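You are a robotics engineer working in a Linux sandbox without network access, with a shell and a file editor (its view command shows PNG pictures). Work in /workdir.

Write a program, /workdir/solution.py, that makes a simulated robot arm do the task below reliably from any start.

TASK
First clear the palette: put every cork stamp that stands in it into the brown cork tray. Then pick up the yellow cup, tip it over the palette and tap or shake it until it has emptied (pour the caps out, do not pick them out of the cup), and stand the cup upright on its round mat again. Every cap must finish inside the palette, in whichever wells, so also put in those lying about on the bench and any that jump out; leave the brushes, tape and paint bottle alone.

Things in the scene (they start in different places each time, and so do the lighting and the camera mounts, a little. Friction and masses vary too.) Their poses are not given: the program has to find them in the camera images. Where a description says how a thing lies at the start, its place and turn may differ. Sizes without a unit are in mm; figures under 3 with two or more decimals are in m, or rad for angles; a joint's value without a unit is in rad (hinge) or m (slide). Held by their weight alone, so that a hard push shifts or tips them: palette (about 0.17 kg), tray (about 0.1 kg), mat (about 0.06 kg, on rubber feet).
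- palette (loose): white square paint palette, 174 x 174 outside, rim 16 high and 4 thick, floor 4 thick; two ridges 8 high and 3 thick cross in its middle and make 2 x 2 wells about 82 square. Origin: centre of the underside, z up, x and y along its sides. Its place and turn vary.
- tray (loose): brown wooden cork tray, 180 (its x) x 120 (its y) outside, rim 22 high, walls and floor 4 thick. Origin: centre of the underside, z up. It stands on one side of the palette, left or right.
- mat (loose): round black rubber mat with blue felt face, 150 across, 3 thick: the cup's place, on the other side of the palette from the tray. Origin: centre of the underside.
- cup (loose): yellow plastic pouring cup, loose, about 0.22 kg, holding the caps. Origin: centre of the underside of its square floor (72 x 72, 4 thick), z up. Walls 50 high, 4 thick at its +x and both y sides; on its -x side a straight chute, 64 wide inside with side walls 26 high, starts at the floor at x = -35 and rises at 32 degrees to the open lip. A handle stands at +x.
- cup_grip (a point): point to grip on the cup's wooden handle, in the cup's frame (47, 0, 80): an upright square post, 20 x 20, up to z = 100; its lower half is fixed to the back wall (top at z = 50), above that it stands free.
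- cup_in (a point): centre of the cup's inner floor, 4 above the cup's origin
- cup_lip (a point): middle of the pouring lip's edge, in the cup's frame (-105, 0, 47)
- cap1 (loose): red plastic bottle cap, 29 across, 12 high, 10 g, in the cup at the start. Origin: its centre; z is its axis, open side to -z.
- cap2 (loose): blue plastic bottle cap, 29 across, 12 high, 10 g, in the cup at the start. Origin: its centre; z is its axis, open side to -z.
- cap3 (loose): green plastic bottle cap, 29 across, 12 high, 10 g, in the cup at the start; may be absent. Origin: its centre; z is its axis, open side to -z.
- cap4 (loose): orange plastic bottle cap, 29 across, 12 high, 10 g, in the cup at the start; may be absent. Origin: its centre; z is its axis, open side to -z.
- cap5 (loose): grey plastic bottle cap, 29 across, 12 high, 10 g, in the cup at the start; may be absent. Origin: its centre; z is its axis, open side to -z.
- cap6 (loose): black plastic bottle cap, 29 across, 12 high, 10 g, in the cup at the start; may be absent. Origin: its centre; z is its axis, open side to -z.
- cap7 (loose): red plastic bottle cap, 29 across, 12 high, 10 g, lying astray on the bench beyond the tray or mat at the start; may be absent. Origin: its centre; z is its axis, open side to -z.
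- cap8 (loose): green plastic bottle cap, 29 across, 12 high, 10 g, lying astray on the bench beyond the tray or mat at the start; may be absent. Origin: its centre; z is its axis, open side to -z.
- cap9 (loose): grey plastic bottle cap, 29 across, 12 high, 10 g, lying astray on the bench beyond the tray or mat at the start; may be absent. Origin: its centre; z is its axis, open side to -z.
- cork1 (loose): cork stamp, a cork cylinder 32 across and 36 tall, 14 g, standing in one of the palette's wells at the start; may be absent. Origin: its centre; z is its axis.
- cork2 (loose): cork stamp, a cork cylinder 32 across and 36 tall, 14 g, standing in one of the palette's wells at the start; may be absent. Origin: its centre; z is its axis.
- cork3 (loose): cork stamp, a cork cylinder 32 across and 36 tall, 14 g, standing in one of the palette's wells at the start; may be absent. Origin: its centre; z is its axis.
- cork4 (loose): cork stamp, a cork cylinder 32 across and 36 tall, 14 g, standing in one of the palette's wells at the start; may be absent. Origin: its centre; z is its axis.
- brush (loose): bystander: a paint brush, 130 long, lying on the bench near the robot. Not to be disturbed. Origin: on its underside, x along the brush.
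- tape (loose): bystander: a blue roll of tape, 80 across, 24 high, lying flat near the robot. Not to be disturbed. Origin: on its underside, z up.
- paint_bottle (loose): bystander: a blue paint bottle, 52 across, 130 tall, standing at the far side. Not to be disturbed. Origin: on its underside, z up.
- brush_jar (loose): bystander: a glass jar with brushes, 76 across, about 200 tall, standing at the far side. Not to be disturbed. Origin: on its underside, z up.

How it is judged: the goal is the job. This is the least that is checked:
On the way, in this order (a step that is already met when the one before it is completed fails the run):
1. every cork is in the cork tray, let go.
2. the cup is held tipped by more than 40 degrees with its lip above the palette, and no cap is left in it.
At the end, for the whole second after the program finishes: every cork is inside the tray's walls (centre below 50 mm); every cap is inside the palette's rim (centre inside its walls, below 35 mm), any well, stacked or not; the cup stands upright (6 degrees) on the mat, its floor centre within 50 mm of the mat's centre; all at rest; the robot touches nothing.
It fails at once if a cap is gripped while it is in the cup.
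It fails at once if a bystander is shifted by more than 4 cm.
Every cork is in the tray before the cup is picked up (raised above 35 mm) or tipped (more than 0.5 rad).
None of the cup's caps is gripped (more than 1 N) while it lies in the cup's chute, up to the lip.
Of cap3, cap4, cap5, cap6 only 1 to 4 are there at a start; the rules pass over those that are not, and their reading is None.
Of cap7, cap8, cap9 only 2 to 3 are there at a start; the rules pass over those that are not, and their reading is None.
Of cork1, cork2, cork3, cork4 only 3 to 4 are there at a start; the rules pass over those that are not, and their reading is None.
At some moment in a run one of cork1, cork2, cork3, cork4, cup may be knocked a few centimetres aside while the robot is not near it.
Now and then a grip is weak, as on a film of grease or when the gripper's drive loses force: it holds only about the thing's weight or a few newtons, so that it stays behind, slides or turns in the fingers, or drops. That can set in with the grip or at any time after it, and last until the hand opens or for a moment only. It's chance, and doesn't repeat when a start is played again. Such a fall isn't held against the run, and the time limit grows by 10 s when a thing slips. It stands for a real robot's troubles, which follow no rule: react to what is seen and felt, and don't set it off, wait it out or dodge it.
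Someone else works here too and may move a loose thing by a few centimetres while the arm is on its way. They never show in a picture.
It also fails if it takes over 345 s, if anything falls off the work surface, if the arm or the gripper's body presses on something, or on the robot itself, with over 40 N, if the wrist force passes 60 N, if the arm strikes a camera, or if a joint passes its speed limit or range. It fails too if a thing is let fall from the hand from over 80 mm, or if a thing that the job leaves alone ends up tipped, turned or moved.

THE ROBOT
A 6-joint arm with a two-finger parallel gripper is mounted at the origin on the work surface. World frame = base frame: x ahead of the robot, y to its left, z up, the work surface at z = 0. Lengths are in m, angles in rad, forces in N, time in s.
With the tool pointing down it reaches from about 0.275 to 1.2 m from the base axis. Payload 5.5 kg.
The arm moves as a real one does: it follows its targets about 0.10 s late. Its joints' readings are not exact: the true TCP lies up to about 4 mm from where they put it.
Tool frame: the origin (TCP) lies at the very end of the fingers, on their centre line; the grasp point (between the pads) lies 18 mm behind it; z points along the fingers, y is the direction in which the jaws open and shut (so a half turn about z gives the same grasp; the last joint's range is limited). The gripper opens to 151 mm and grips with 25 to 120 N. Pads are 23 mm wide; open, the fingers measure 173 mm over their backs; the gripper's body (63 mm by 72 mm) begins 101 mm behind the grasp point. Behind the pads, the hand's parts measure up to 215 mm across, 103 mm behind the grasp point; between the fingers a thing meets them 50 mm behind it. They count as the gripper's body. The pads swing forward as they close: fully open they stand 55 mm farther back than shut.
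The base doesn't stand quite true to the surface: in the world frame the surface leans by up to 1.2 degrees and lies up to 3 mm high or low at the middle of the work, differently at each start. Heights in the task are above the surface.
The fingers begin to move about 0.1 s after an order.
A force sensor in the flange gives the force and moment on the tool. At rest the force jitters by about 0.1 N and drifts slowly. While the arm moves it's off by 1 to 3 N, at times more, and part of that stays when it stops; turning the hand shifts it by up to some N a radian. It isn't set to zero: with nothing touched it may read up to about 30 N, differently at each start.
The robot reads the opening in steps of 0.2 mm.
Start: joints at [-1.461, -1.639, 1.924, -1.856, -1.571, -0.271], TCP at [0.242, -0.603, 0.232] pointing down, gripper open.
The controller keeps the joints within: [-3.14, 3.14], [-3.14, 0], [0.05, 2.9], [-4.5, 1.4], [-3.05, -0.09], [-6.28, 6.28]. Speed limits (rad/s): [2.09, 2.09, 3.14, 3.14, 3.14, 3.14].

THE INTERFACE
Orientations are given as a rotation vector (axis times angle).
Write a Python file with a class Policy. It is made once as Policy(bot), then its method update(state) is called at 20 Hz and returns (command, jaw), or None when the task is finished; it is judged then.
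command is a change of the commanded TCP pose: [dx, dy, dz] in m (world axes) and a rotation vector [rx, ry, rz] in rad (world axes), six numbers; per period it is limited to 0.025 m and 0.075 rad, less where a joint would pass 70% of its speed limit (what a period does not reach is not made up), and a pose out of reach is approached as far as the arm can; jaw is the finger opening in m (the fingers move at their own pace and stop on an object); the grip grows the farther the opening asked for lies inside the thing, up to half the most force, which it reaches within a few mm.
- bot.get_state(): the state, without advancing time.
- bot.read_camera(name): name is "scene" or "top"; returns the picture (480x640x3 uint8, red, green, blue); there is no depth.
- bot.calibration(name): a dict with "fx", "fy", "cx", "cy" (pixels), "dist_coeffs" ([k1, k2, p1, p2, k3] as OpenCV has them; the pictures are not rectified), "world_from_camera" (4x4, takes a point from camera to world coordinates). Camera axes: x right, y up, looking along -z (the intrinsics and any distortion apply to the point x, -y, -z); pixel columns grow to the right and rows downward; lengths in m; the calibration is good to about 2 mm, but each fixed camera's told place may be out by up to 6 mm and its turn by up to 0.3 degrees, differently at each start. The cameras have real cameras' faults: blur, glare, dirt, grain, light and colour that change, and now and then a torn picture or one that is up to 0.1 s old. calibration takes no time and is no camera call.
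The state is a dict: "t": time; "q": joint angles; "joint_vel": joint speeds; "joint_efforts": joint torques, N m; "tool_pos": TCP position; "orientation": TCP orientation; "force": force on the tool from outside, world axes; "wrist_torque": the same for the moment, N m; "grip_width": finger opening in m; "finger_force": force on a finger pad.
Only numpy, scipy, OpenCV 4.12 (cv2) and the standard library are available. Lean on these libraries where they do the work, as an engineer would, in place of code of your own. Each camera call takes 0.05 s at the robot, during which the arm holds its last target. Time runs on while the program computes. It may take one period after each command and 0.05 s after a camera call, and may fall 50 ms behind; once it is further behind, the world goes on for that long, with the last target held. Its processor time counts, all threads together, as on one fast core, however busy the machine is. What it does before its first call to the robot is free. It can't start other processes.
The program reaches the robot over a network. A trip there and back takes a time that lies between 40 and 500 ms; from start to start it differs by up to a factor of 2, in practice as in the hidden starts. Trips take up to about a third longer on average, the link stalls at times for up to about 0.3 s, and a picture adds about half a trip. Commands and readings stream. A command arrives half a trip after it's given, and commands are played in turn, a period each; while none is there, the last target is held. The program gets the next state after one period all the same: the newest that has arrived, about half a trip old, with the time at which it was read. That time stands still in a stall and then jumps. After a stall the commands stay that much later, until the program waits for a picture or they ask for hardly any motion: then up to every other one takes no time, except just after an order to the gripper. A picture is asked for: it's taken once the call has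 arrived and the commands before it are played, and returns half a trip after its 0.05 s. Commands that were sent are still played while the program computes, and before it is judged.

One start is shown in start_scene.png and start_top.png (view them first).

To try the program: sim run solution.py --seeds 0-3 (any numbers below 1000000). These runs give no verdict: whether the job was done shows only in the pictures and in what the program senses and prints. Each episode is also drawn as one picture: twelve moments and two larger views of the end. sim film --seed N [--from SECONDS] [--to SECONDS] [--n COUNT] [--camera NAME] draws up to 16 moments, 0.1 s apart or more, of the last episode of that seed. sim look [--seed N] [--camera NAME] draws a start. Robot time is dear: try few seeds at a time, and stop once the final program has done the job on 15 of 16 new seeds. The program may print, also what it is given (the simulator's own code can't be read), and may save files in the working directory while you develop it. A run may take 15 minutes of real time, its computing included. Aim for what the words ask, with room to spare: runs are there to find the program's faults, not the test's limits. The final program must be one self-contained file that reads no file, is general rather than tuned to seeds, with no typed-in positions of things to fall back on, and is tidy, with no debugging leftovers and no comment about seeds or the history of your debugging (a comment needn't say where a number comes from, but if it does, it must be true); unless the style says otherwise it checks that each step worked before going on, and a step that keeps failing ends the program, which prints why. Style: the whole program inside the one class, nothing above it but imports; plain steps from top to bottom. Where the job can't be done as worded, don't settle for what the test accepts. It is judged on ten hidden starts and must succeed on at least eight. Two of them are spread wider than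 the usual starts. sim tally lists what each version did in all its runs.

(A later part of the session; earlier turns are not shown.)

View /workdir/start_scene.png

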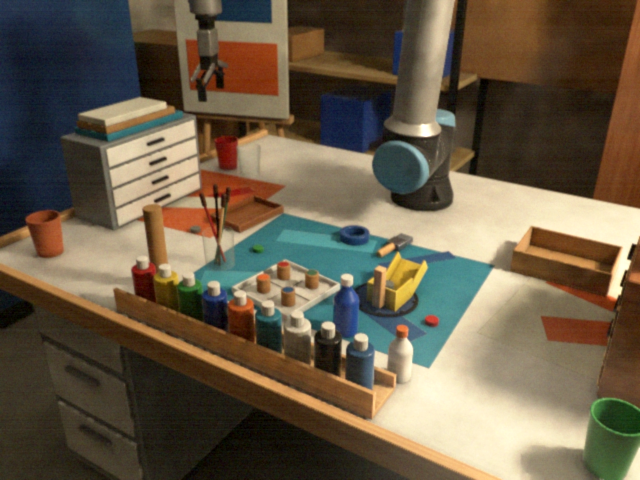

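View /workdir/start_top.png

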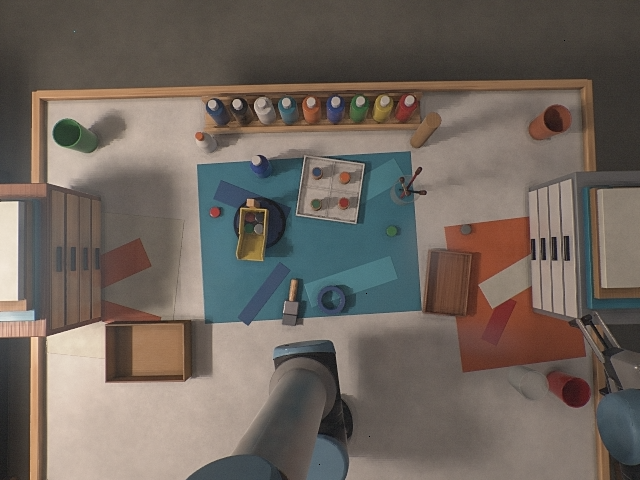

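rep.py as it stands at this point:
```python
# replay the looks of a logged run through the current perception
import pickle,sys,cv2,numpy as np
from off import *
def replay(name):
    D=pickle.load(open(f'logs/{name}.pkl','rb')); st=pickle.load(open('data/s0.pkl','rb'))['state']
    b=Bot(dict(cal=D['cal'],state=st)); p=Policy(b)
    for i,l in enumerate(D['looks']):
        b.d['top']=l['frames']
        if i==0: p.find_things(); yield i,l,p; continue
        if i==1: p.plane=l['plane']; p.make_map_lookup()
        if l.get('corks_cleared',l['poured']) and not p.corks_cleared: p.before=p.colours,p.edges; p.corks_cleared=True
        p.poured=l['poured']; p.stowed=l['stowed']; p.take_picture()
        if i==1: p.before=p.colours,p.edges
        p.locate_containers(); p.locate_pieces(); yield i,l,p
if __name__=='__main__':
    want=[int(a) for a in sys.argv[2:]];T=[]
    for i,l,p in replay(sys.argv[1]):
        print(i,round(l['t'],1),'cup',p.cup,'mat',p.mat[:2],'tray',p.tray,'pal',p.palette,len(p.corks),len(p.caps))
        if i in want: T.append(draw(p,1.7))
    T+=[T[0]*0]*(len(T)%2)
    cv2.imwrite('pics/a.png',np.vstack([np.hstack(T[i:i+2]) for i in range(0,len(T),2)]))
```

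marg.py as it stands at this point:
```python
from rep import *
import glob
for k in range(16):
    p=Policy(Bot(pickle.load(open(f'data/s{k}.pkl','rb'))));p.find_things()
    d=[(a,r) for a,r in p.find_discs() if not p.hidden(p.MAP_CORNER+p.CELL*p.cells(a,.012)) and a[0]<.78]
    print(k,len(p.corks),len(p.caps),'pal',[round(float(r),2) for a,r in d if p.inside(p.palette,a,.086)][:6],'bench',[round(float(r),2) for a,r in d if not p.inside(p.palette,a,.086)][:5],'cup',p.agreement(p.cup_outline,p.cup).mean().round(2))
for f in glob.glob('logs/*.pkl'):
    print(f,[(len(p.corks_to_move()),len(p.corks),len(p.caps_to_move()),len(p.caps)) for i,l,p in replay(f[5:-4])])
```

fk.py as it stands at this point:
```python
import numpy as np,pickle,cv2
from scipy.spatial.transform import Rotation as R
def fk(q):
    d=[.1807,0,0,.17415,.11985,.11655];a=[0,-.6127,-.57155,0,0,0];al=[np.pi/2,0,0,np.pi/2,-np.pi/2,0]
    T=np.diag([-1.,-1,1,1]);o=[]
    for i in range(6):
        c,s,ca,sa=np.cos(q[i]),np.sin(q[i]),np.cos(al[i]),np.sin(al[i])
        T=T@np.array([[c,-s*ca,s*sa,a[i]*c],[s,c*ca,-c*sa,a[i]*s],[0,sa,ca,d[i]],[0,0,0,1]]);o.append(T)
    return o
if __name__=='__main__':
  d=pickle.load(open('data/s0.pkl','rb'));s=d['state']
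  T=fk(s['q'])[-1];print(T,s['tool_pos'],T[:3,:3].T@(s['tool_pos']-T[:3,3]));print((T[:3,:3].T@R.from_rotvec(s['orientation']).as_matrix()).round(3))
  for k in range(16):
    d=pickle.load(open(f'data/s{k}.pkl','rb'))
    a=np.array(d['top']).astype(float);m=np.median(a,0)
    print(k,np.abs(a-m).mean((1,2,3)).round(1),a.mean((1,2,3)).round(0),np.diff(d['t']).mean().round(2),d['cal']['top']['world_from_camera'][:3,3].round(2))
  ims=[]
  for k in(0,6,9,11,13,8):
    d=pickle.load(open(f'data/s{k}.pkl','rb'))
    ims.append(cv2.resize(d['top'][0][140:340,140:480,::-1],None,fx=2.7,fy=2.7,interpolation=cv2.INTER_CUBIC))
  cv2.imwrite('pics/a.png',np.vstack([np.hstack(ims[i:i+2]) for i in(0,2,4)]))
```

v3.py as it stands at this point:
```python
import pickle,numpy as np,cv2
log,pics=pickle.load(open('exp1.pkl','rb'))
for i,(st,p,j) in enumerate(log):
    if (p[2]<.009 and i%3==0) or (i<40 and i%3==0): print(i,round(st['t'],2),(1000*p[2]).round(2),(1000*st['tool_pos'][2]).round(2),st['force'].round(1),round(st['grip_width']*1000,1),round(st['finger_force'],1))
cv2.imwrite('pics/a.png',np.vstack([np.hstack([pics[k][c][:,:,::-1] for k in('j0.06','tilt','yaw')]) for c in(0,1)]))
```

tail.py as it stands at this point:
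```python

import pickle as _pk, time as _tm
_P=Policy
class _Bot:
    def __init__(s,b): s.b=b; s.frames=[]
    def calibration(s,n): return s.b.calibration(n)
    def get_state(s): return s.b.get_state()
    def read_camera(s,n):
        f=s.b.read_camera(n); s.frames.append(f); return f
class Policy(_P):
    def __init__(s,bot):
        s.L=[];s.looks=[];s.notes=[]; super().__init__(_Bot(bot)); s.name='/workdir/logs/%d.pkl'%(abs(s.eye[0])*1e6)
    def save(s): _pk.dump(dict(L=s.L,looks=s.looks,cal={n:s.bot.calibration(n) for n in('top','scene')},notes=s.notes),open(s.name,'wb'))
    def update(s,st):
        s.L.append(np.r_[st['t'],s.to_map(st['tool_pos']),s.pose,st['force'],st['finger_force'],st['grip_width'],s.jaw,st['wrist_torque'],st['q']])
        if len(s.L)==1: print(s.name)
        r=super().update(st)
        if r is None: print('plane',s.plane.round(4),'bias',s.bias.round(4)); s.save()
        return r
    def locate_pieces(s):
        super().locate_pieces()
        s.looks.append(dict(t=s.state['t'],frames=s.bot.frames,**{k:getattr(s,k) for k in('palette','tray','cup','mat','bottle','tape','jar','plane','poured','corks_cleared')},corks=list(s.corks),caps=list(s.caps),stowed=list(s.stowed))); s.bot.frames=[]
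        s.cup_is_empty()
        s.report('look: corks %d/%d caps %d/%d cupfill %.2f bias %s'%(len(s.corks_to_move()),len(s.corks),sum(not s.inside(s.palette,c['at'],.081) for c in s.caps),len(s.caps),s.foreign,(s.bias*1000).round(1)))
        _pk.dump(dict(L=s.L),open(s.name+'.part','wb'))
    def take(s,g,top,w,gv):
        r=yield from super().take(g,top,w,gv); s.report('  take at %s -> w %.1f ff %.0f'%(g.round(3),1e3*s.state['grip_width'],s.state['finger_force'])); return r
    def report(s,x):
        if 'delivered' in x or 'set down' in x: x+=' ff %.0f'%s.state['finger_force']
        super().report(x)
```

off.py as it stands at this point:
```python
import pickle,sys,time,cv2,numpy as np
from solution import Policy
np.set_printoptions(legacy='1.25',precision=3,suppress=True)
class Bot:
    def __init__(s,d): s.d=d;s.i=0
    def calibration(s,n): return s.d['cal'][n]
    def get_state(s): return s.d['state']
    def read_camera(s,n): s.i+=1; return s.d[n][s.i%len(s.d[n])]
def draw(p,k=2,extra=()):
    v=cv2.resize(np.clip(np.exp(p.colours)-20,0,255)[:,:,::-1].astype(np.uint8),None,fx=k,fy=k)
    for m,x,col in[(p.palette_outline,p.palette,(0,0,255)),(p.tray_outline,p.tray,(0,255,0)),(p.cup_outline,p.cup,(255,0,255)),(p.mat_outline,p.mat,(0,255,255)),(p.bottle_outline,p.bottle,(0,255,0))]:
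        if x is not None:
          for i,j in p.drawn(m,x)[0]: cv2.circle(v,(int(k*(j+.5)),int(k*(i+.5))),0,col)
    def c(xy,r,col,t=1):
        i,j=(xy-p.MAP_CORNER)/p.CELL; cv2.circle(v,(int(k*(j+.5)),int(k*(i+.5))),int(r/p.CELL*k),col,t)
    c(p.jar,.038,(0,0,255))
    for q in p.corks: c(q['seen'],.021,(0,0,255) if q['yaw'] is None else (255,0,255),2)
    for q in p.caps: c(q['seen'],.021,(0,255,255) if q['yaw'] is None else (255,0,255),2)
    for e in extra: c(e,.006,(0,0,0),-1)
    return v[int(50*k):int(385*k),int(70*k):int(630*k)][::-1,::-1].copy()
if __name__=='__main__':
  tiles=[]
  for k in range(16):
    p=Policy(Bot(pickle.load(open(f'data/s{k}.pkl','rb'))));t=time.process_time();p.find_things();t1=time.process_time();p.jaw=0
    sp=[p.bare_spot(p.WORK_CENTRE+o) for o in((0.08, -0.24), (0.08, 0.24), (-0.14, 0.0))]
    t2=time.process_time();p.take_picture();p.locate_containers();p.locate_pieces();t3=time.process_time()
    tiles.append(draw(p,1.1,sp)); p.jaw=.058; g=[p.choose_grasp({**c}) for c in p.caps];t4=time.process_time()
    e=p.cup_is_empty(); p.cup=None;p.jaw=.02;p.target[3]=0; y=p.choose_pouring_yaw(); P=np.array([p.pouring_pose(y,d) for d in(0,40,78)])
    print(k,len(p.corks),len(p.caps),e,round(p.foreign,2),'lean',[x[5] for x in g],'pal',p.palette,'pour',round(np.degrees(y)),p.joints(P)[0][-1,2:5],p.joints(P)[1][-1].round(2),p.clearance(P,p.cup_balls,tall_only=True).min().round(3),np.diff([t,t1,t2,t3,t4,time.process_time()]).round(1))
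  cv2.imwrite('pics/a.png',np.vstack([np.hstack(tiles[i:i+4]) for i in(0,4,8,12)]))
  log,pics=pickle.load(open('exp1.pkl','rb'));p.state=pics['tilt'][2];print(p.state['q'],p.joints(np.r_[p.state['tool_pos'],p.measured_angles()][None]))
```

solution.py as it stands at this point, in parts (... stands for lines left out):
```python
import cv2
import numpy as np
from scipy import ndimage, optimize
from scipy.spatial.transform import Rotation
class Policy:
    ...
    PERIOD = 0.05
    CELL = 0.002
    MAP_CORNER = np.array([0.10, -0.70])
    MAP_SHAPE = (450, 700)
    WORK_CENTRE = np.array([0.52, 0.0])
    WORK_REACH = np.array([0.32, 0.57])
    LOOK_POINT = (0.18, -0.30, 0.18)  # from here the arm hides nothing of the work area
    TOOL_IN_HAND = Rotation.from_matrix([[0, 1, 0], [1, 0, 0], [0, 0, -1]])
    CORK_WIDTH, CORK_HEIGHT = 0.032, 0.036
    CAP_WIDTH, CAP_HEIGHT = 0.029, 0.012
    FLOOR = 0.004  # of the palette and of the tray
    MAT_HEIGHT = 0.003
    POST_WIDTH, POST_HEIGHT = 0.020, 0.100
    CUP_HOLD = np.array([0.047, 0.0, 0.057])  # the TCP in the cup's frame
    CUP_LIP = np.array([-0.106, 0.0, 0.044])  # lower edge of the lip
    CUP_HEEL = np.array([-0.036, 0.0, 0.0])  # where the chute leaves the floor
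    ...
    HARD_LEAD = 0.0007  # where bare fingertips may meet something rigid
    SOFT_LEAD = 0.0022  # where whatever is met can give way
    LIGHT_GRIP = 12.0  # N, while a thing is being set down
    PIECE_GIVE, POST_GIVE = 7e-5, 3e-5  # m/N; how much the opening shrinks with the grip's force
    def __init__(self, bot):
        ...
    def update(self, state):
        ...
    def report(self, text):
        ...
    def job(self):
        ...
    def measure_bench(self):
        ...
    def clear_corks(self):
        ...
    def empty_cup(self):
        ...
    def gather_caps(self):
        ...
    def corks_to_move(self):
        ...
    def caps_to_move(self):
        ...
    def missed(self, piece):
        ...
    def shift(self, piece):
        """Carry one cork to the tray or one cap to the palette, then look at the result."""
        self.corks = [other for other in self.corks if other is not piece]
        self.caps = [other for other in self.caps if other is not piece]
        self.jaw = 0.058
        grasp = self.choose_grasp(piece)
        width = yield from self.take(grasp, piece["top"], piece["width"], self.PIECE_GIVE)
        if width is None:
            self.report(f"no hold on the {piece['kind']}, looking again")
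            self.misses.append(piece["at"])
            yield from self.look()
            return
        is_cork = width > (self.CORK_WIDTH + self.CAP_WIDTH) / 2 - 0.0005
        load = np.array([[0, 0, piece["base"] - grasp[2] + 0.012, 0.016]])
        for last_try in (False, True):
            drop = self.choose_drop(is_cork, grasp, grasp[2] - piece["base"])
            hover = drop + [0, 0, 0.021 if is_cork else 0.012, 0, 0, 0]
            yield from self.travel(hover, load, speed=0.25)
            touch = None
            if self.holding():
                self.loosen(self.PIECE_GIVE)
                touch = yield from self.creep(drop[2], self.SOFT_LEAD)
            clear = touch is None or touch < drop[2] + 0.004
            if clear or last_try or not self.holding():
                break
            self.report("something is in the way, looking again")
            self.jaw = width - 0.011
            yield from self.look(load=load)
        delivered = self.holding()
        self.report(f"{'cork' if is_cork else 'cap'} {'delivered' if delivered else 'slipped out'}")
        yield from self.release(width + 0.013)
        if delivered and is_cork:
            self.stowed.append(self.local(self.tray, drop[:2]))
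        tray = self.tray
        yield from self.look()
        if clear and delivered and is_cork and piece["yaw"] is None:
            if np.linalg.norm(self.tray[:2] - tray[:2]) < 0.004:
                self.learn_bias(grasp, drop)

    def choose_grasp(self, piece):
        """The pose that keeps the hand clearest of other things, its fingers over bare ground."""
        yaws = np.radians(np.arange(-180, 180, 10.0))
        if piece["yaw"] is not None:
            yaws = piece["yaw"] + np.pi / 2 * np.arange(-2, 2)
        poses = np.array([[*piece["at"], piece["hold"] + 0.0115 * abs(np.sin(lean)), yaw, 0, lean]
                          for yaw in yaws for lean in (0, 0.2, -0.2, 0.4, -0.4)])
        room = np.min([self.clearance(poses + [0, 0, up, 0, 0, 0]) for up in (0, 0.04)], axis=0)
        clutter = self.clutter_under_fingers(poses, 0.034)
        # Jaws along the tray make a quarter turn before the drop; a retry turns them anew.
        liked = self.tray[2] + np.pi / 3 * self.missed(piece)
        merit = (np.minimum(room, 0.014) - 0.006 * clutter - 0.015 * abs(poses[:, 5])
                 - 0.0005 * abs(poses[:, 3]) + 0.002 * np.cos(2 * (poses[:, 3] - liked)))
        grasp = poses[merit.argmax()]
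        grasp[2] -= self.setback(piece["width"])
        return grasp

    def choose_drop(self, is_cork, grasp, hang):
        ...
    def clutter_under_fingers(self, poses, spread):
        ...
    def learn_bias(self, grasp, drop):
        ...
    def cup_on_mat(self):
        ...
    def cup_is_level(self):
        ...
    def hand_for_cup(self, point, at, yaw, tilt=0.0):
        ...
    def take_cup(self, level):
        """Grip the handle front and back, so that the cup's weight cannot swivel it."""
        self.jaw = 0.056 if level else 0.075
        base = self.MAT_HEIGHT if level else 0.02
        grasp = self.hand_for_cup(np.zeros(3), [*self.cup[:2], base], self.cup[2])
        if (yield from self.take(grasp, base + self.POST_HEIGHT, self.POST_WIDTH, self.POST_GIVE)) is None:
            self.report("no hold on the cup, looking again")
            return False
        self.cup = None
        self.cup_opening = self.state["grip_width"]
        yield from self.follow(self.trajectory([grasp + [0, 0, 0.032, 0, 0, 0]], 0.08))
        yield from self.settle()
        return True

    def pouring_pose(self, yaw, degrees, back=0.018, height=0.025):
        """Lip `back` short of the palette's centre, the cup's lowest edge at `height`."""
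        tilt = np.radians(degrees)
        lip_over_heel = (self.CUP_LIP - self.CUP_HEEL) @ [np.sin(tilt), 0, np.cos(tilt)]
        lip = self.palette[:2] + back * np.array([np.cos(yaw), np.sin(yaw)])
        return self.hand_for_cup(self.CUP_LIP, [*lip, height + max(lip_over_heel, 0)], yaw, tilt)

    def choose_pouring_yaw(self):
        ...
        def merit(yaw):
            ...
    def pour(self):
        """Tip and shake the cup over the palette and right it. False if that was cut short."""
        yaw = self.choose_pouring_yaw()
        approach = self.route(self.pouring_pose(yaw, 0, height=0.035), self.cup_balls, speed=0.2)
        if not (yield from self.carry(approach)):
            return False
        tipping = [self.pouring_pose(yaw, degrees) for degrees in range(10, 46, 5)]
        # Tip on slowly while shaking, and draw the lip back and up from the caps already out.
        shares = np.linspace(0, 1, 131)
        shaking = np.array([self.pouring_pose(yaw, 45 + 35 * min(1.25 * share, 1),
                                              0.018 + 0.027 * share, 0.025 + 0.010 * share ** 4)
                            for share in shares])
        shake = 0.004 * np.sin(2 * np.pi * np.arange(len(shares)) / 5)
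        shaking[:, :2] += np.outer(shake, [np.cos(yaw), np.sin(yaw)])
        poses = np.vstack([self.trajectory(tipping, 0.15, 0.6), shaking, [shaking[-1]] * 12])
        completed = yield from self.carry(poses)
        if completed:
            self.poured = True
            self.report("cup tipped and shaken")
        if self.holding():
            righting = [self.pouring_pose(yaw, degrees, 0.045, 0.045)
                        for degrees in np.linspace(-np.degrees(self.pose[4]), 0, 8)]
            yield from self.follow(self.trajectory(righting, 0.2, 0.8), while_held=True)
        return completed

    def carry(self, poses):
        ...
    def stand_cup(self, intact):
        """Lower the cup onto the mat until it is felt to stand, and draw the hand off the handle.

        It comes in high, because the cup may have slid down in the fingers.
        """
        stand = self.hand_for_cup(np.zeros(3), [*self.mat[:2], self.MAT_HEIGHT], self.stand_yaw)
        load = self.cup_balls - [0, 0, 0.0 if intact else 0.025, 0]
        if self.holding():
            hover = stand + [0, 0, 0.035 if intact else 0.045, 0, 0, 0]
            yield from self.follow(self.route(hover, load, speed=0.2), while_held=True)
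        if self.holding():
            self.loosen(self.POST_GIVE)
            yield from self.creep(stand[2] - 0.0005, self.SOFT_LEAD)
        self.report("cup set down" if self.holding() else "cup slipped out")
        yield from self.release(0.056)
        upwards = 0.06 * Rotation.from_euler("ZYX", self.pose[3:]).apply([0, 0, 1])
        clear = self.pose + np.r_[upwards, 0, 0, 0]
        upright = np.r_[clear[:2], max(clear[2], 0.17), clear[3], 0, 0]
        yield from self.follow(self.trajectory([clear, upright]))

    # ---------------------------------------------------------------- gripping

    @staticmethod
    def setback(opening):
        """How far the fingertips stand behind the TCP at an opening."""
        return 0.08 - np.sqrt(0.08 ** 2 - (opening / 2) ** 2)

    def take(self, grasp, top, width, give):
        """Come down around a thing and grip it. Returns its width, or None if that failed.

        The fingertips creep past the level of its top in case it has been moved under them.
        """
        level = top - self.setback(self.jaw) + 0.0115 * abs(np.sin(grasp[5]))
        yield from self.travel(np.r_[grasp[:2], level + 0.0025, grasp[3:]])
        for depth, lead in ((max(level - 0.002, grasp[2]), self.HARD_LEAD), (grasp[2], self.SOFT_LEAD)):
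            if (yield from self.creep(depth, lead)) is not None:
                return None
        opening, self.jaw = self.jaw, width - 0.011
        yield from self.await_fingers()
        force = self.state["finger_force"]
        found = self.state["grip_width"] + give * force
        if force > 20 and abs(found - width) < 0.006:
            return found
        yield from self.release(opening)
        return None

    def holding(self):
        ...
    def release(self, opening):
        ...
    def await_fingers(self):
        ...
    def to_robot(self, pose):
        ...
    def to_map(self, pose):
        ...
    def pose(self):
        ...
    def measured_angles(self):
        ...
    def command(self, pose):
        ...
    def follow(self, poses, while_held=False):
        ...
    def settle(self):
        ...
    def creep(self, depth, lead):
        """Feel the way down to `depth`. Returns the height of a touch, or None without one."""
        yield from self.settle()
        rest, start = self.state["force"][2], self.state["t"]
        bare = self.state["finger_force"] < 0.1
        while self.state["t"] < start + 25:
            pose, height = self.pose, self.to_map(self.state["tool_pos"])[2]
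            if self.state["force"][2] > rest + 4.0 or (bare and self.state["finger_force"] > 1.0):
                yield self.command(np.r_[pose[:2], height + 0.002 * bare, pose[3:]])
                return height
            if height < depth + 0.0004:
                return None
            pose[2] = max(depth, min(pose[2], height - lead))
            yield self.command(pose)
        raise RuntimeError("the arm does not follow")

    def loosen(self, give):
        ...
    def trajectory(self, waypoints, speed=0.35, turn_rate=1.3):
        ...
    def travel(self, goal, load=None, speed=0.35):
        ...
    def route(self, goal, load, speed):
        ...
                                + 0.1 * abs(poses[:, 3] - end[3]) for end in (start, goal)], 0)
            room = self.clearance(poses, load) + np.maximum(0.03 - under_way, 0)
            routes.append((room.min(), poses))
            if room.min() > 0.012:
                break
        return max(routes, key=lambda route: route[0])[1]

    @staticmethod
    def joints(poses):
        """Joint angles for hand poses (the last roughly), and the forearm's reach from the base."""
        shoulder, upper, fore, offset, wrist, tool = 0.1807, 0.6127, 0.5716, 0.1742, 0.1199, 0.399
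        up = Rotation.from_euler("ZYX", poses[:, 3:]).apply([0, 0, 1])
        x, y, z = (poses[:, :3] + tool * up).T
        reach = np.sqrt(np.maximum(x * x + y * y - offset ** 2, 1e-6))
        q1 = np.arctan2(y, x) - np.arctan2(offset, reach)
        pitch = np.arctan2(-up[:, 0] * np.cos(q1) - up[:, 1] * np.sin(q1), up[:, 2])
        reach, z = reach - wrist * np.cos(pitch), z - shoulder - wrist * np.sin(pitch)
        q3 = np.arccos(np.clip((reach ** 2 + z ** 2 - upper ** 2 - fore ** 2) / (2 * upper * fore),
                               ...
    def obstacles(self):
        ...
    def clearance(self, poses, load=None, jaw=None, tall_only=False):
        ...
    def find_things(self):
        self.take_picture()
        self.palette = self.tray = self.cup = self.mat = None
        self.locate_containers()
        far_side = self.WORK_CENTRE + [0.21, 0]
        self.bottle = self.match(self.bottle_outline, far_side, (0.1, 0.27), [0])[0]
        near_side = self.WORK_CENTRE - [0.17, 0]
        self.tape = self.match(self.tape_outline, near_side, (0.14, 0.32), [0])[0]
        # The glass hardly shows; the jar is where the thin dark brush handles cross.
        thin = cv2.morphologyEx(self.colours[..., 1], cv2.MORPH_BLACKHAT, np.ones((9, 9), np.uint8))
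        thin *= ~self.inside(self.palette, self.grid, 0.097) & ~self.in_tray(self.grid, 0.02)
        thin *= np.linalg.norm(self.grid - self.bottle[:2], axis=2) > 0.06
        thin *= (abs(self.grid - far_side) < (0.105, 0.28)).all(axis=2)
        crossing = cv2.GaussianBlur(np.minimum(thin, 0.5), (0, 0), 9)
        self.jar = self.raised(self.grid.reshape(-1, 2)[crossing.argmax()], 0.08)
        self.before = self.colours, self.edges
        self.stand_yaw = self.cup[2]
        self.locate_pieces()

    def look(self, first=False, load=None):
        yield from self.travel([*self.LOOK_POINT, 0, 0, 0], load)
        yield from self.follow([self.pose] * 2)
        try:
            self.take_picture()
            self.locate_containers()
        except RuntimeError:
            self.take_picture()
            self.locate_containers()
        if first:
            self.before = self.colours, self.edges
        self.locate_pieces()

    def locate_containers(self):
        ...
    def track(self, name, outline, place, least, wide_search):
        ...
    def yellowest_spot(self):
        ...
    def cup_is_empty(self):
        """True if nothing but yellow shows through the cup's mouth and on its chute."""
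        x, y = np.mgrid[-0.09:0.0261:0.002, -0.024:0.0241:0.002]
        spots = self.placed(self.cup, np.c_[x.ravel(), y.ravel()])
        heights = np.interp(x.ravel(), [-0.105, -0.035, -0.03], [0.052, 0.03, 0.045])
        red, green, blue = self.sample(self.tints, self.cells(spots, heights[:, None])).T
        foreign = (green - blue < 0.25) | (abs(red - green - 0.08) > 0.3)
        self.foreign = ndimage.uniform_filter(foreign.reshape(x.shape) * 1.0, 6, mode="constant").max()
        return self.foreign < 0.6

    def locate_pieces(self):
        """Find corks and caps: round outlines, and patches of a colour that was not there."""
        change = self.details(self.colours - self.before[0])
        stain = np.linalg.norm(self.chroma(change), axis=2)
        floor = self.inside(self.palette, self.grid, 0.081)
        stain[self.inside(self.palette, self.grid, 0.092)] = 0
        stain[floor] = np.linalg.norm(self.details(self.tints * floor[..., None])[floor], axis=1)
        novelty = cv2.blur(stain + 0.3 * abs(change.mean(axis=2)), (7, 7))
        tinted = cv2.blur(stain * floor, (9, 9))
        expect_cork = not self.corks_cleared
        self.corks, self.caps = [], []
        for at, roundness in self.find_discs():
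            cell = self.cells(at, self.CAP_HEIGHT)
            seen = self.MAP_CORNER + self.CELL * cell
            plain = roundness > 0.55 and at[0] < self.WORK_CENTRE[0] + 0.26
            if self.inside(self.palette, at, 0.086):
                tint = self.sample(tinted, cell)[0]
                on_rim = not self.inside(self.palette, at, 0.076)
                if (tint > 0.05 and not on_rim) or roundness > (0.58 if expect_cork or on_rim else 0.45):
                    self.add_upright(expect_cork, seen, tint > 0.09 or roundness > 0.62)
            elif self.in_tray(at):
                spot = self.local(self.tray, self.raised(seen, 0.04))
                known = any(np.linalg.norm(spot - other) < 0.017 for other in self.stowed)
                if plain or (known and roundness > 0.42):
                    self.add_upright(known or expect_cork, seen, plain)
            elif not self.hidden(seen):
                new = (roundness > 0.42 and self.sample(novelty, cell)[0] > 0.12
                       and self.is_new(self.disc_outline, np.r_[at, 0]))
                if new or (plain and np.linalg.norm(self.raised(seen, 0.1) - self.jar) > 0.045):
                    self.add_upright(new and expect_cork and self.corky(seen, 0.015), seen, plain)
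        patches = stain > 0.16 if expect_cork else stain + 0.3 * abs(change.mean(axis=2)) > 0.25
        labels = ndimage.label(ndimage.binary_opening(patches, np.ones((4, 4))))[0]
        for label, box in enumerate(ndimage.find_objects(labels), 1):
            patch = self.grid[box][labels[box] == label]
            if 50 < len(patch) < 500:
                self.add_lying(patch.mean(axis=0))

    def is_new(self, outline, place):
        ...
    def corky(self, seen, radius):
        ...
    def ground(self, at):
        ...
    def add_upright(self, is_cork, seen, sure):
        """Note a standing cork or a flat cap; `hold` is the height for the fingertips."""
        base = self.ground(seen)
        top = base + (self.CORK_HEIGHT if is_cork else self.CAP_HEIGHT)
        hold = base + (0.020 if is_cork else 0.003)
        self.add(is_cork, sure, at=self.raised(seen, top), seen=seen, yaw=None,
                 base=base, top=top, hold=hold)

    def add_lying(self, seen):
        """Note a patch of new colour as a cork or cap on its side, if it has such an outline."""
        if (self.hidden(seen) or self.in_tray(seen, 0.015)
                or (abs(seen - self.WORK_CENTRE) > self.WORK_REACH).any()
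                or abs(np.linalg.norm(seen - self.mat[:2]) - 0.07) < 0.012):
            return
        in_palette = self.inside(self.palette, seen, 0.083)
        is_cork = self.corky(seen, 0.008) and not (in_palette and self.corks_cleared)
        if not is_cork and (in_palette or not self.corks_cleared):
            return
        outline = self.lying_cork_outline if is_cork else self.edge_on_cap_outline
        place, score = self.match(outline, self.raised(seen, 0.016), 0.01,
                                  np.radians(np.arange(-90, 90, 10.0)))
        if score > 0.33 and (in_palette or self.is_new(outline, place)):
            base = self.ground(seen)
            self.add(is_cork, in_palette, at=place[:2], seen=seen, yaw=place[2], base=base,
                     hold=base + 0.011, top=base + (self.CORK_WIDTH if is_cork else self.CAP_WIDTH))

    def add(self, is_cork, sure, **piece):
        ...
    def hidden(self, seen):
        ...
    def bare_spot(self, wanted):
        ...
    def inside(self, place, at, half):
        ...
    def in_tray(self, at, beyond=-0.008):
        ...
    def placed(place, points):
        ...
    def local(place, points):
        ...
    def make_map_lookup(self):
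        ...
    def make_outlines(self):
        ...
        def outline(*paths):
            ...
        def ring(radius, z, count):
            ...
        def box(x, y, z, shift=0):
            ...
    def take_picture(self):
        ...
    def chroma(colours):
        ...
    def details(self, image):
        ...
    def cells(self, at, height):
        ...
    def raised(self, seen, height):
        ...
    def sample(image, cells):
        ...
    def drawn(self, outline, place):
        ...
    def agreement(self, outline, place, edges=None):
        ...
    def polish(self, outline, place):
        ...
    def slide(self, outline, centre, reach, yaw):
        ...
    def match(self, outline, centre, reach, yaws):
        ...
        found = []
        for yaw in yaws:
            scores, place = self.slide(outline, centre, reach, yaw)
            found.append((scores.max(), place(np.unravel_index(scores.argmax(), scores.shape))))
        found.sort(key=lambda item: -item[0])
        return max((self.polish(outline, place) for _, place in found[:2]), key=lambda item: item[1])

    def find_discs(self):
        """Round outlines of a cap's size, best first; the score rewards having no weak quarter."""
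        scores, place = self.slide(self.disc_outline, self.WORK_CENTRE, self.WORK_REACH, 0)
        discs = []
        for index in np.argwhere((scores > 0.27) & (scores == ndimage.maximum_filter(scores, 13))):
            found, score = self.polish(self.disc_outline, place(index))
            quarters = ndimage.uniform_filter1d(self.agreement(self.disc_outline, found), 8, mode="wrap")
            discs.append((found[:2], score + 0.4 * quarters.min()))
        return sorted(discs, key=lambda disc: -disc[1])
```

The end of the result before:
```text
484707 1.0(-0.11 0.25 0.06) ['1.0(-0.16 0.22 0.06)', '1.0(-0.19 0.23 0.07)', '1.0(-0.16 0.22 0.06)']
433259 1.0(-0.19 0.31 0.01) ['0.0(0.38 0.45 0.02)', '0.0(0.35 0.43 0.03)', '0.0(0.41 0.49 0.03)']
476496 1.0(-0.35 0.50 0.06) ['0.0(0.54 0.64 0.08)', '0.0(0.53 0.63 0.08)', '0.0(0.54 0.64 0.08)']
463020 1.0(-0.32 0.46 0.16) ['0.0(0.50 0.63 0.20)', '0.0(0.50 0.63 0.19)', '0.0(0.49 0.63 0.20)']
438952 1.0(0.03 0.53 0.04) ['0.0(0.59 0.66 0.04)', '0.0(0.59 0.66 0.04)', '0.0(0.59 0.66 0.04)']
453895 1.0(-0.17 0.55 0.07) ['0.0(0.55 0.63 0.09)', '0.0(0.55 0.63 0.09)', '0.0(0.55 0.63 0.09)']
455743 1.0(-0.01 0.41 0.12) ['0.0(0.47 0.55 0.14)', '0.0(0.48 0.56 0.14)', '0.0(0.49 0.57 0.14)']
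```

```bash
cd /workdir; cat > fin.py <<'E'
from rep import *
import glob,os
T=[]
for f in sorted(glob.glob('logs/*.pkl'),key=os.path.getmtime)[-int(sys.argv[1]):]:
    D=pickle.load(open(f,'rb'));l=D['looks'][-1]
    p=Policy(Bot(dict(cal=D['cal'],state=pickle.load(open('data/s0.pkl','rb'))['state'])))
    i,j=p.cells(l['palette'][:2],.01).astype(int);u,v=p.pixels[i,j].astype(int)
    im=np.mean(l['frames'],0)[v-42:v+42,u-42:u+42,::-1];im=(im*220/np.percentile(im,95)).clip(0,255).astype(np.uint8)
    im=cv2.resize(im,(380,380),interpolation=cv2.INTER_CUBIC);cv2.putText(im,f[5:11],(5,20),0,.6,(0,0,255),2);T.append(im)
T+=[T[0]*0]*(-len(T)%5);cv2.imwrite('pics/a.png',np.vstack([np.hstack(T[i:i+5]) for i in range(0,len(T),5)]))
E
python3 fin.py 20
```

View /workdir/pics/a.png

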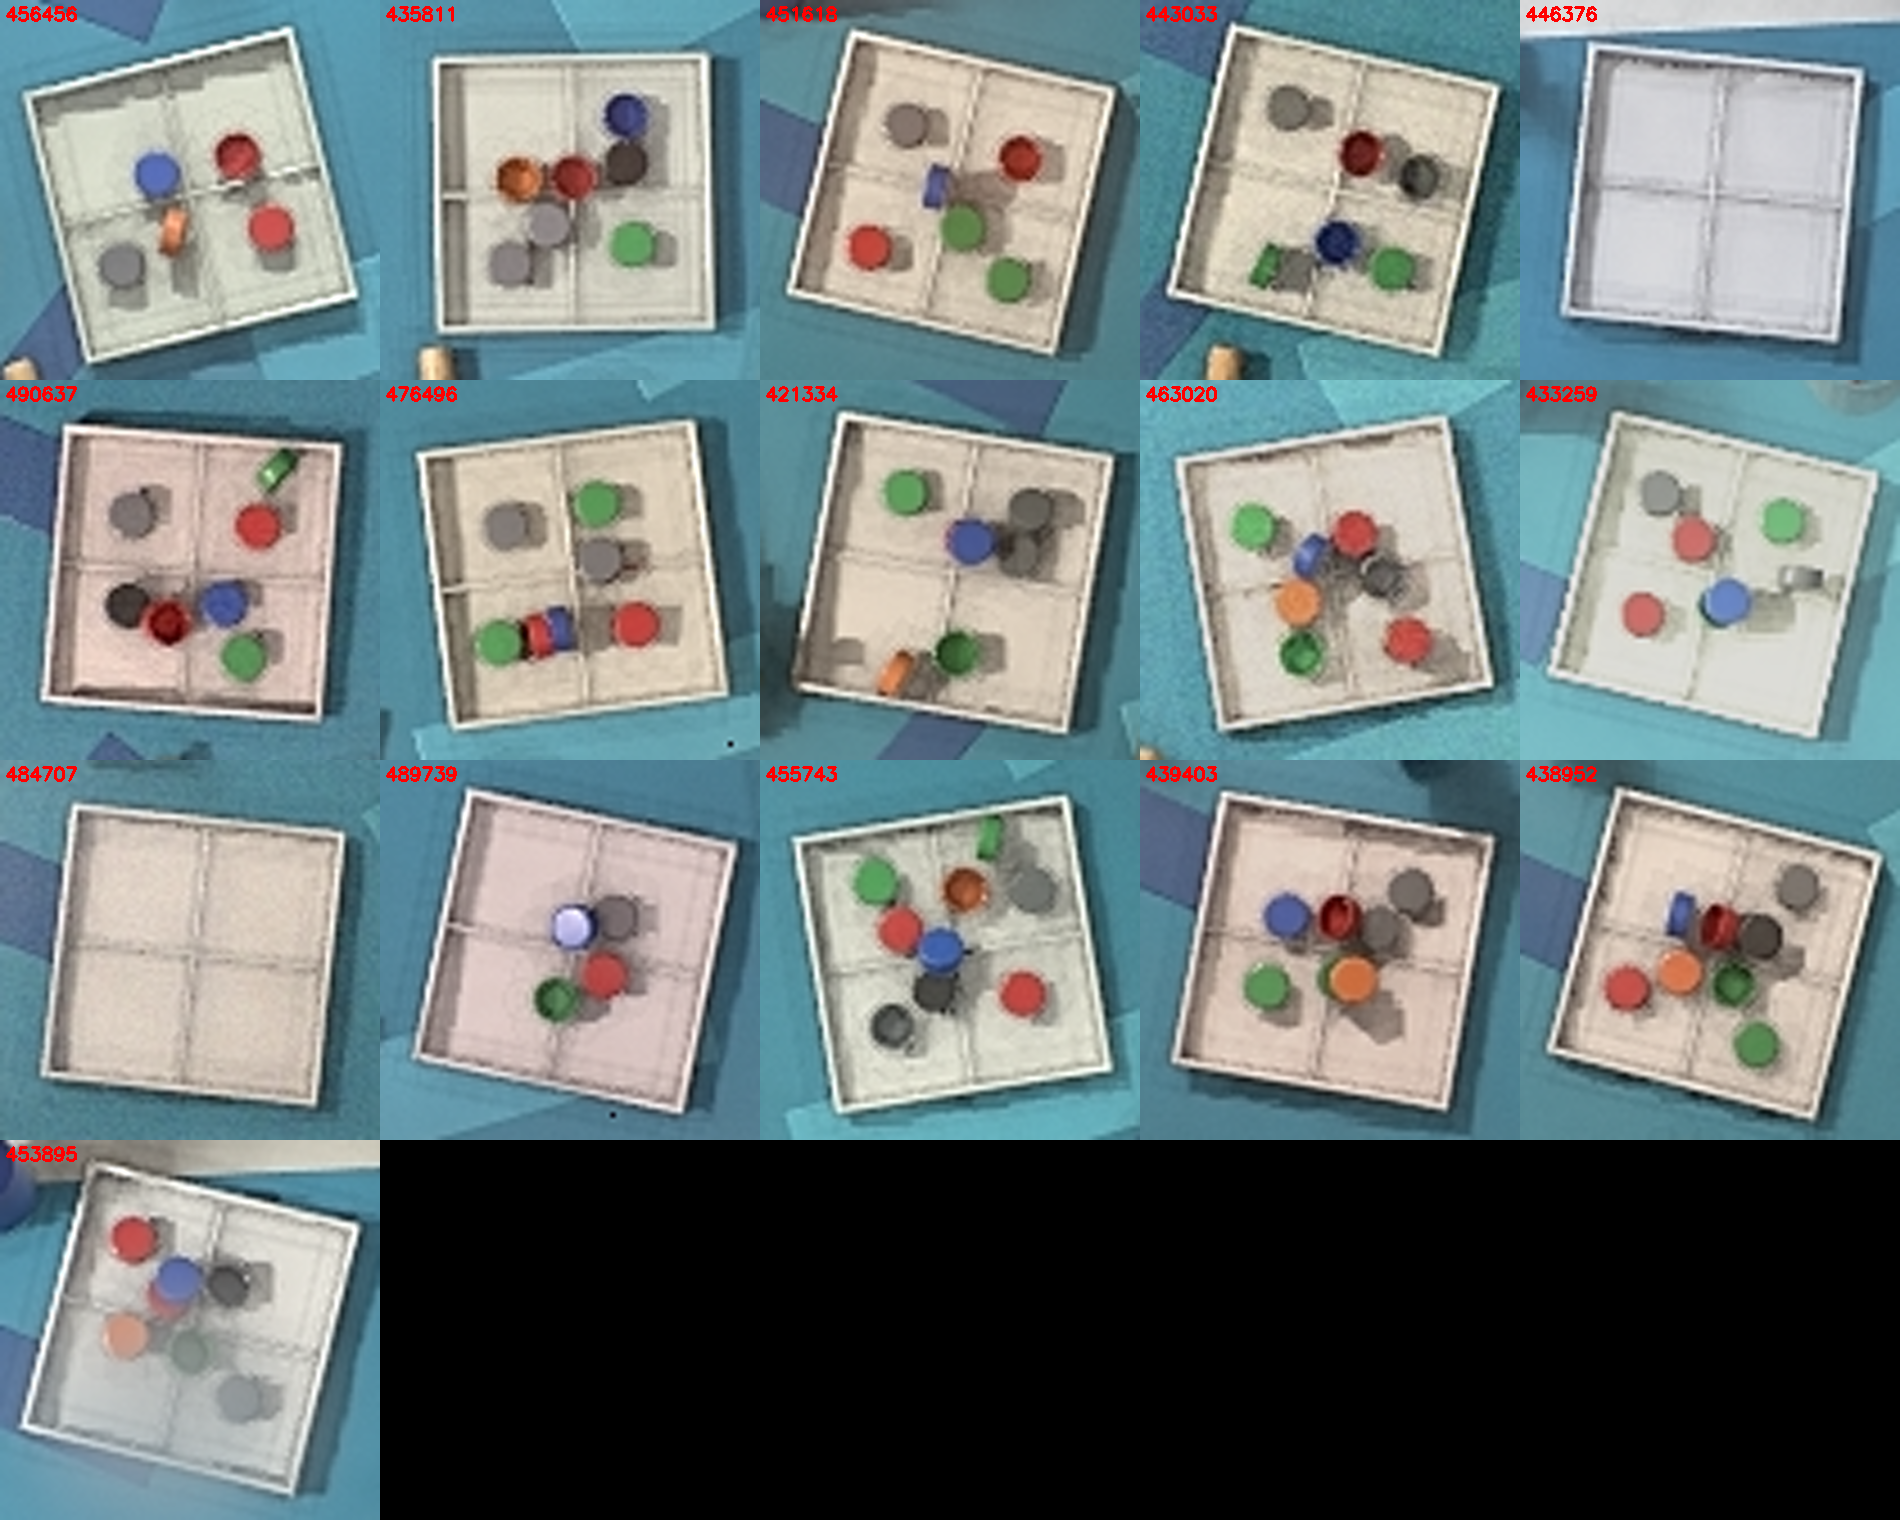

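```bash
cd /workdir; python3 - <<'E'
s=open('solution.py').read()
def R(a,b):
    global s
    assert s.count(a)==1,a
    s=s.replace(a,b)
def B(a,b,new):
    global s
    i=s.index(a);j=s.index(b,i); s=s[:i]+new+s[j:]
B("        foreign = (green - blue","    def locate_pieces",'''        yellowness, warmth = green - blue, red - green
        yellow = np.percentile(yellowness, 75)
        usual_warmth = np.median(warmth[yellowness >= yellow])
        foreign = (yellowness < 0.45 * yellow) | (abs(warmth - usual_warmth) > 0.5 * yellow)
        return ndimage.uniform_filter(1.0 * foreign.reshape(x.shape), 6, mode="constant").max() < 0.6

''')
R("""        self.bottle = self.match(self.bottle_outline, far_side, (0.1, 0.27), [0])[0]
""","""        self.bottle = self.find_bottle(far_side)
""")
R('''    def look(self''','''    def find_bottle(self, far_side):
        """The best bottle outline that has a colourless top on a blue body."""
        def merit(found):
            place, score = found
            top = self.sample(self.tints, self.cells(place[:2], 0.13))[0]
            body = self.sample(self.tints, self.cells(place[:2], 0.03))[0]
            return score - np.linalg.norm(top) + min(body[2] - body[1], 0.3)
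        return max(self.peaks(self.bottle_outline, far_side, (0.1, 0.28), 0.15), key=merit)[0]

    def look(self''')
B("    def find_discs","zzzz" if False else "        return sorted(discs",'''    def peaks(self, outline, centre, reach, least):
        """Every place where a round outline scores at least so much, with its score."""
        scores, place = self.slide(outline, centre, reach, 0)
        highest = (scores > least) & (scores == ndimage.maximum_filter(scores, 13))
        return [self.polish(outline, place(index)) for index in np.argwhere(highest)]

    def find_discs(self):
        """Round outlines of a cap's size, best first; the score rewards having no weak quarter."""
        discs = []
        for place, score in self.peaks(self.disc_outline, self.WORK_CENTRE, self.WORK_REACH, 0.27):
            around = self.agreement(self.disc_outline, place)
            quarters = ndimage.uniform_filter1d(around, len(around) // 4, mode="wrap")
            discs.append((place[:2], score + 0.4 * quarters.min()))
''')
# second pour goes higher
R("""        yaw = self.choose_pouring_yaw()
        approach = self.route(self.pouring_pose(yaw, 0, height=0.035), self.cup_balls, speed=0.2)
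        if not (yield from self.carry(approach)):
            return False
        tipping = [self.pouring_pose(yaw, degrees) for degrees in range(10, 46, 5)]
""","""        yaw = self.choose_pouring_yaw()
        low = 0.025 if len(self.caps) == len(self.caps_to_move()) else 0.044  # above any caps there
        ready = self.pouring_pose(yaw, 0, 0.018, low + 0.01)
        if not (yield from self.carry(self.route(ready, self.cup_balls, 0.2))):
            return False
        tipping = [self.pouring_pose(yaw, degrees, 0.018, low) for degrees in range(10, 46, 5)]
""")
R("0.025 + 0.010 * share ** 4","low + 0.01 * share ** 4")
R("degrees, 0.045, 0.045)","degrees, 0.045, 0.05)")
R("back=0.018, height=0.025)","back, height)")
R("""while_held=True)
        if self.holding():
            self.loosen""","""while_held=True)
            yield from self.settle()
        if self.holding():
            self.loosen""")
R("""            if height < depth + 0.0004:
""","""            if height < depth + 0.0004 or not (bare or self.holding()):
""")
R("""            touch = None
""","""            yield from self.settle()
            touch = None
""")
# careful descent near rims
R("""        width = yield from self.take(grasp, piece["top"], piece["width"], self.PIECE_GIVE)
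""","""        by_rim = piece["hold"] < 0.023 and (self.inside(self.palette, piece["at"], 0.135)
                                            or self.in_tray(piece["at"], 0.048))
        levels = (max(piece["top"], 0.022), 0) if by_rim else (piece["top"], piece["top"])
        width = yield from self.take(grasp, levels, piece["width"], self.PIECE_GIVE)
""")
R("""        if (yield from self.take(grasp, base + self.POST_HEIGHT, self.POST_WIDTH, self.POST_GIVE)) is None:
""","""        levels = base + self.POST_HEIGHT, self.MAT_HEIGHT + self.POST_HEIGHT
        if (yield from self.take(grasp, levels, self.POST_WIDTH, self.POST_GIVE)) is None:
""")
B("    def take(self","            if (yield from self.creep(depth, lead))",'''    def take(self, grasp, levels, width, give):
        """Come down around a thing and grip it. Returns its width, or None if that failed.

        Between the two levels the fingertips may land on something rigid, such as the top of
        the thing itself if it has been moved, so there they go slowest.
        """
        upper, lower = np.array(levels) - self.setback(self.jaw) + self.corner_dip(grasp[5])
        yield from self.travel(np.r_[grasp[:2], upper + 0.0025, grasp[3:]])
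        for depth, lead in ((max(lower - 0.002, grasp[2]), self.HARD_LEAD), (grasp[2], self.SOFT_LEAD)):
''')
R('''    def take(self''','''    @staticmethod
    def corner_dip(lean):
        """How far a pad's corner hangs below the TCP when the hand leans."""
        return 0.0115 * abs(np.sin(lean))

    def take(self''')
R('piece["hold"] + 0.0115 * abs(np.sin(lean))','piece["hold"] + self.corner_dip(lean)')
R("hold=base + 0.011,","hold=0.018 if in_palette else base + 0.011,")
R('''        base = self.ground(seen)
        top = base''','''        if is_cork and self.corky(seen, 0.005) and not self.in_tray(seen):
            self.add_lying(seen, least=0.42)
        base = self.ground(seen)
        top = base''')
R("def add_lying(self, seen):","def add_lying(self, seen, least=0.33):")
R("if score > 0.33 and","if score > least and")
open('solution.py','w').write(s)
t=open('tail.py').read().replace("s.cup_is_empty()\n","s.foreign=0 if s.cup_is_empty() else 1\n");open('tail.py','w').write(t)
E
sed -i 's/round(p.foreign,2),//' off.py
python3 - <<'E'
from rep import *
import glob
for k in range(16):
    p=Policy(Bot(pickle.load(open(f'data/s{k}.pkl','rb'))));p.find_things()
    sc=[round(p.match(p.lying_cork_outline,p.raised(c['seen'],.016),.01,np.radians(np.arange(-90,90,10.)))[1],2) for c in p.corks if p.corky(c['seen'],.005)]
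    print(k,len(p.corks),len(p.caps),p.bottle[:2].round(2),p.cup_is_empty(),sc,end='; ')
for f in glob.glob('logs/*.pkl'):
    print(f[5:11],' '.join('%d%s%d%s'%(len(p.corks_to_move()),'L'*sum(c['yaw'] is not None for c in p.corks+p.caps),len(p.caps_to_move()),'e' if p.cup_is_empty() else 'F') for i,l,p in replay(f[5:-4])))
E
```

```text
0 4 2 [0.75 0.19] False [0.4]; 1 4 2 [0.74 0.09] False []; 2 3 2 [0.78 0.12] False []; 3 3 2 [0.78 0.19] False []; 4 3 3 [0.73 0.16] False []; 5 4 3 [0.78 0.13] False [0.38]; 6 3 3 [0.75 0.13] False []; 7 3 2 [0.76 0.14] False []; 8 3 3 [0.73 0.1 ] False []; 9 4 3 [0.78 0.09] False [0.36]; 10 4 2 [0.74 0.11] False []; 11 3 3 [0.73 0.13] False [0.39]; 12 4 2 [0.74 0.08] False [0.39]; 13 3 3 [0.75 0.13] False [0.38]; 14 3 3 [0.73 0.14] False []; 15 4 3 [0.75 0.14] False [0.42]; 439403 42F 42F 32F 22F 12F 02F 02F 02F 02F 01F 00F 00F
433259 33F 33F 23F 13F 03F 03F 03F 03e 02e 01e 00e 00e
453895 42F 42F 32F 22F 12F 02F 02F 02e 01e 00e 00e
456456 42F 42F 32F 22F 12F 02F 02e 01e 00e
463020 43F 43F 33F 23F 13F 03F 03F 03F 03e 02e 01e 00e 00e
489739 42F 42F 42F 32F 22F 12F 02F 02F 02F 02e 02e 02e 02e 02e 02e 02e
451618 33F 33F 23F 13F 03F 03e 02e 01e 00e
455743 33F 33F 23F 13F 03F 03F 03e 02e 01e 00e 00e
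443033 32F 32F 22F 12F 02F 02e 01e 01e 00e
490637 33F 33F 23F 13F 03F 03F 03e 02e 01e 00e 00e
421334 32F 32F 32F 22F 12F 02F 02F 02e 01e 00e 00e 00e
435811 32F 32F 22F 12F 02F 02e 01e 00e
476496 33F 33F 23F 13F 03F 03F 03e 03e 02e 01e 00e 00e
446376 43F 43F 33F 23F 23F 13F 03F 03F 03F 03F 03F
438952 43F 4L3F 3L3F 2L3F 2L3F 1L3F 1L3F 03F 03F 03e 02e 01e 00e 00e
484707 33F 33F 23F 13F 03F 03F 03F 03F 03F 03F 03F 03F 03F
```

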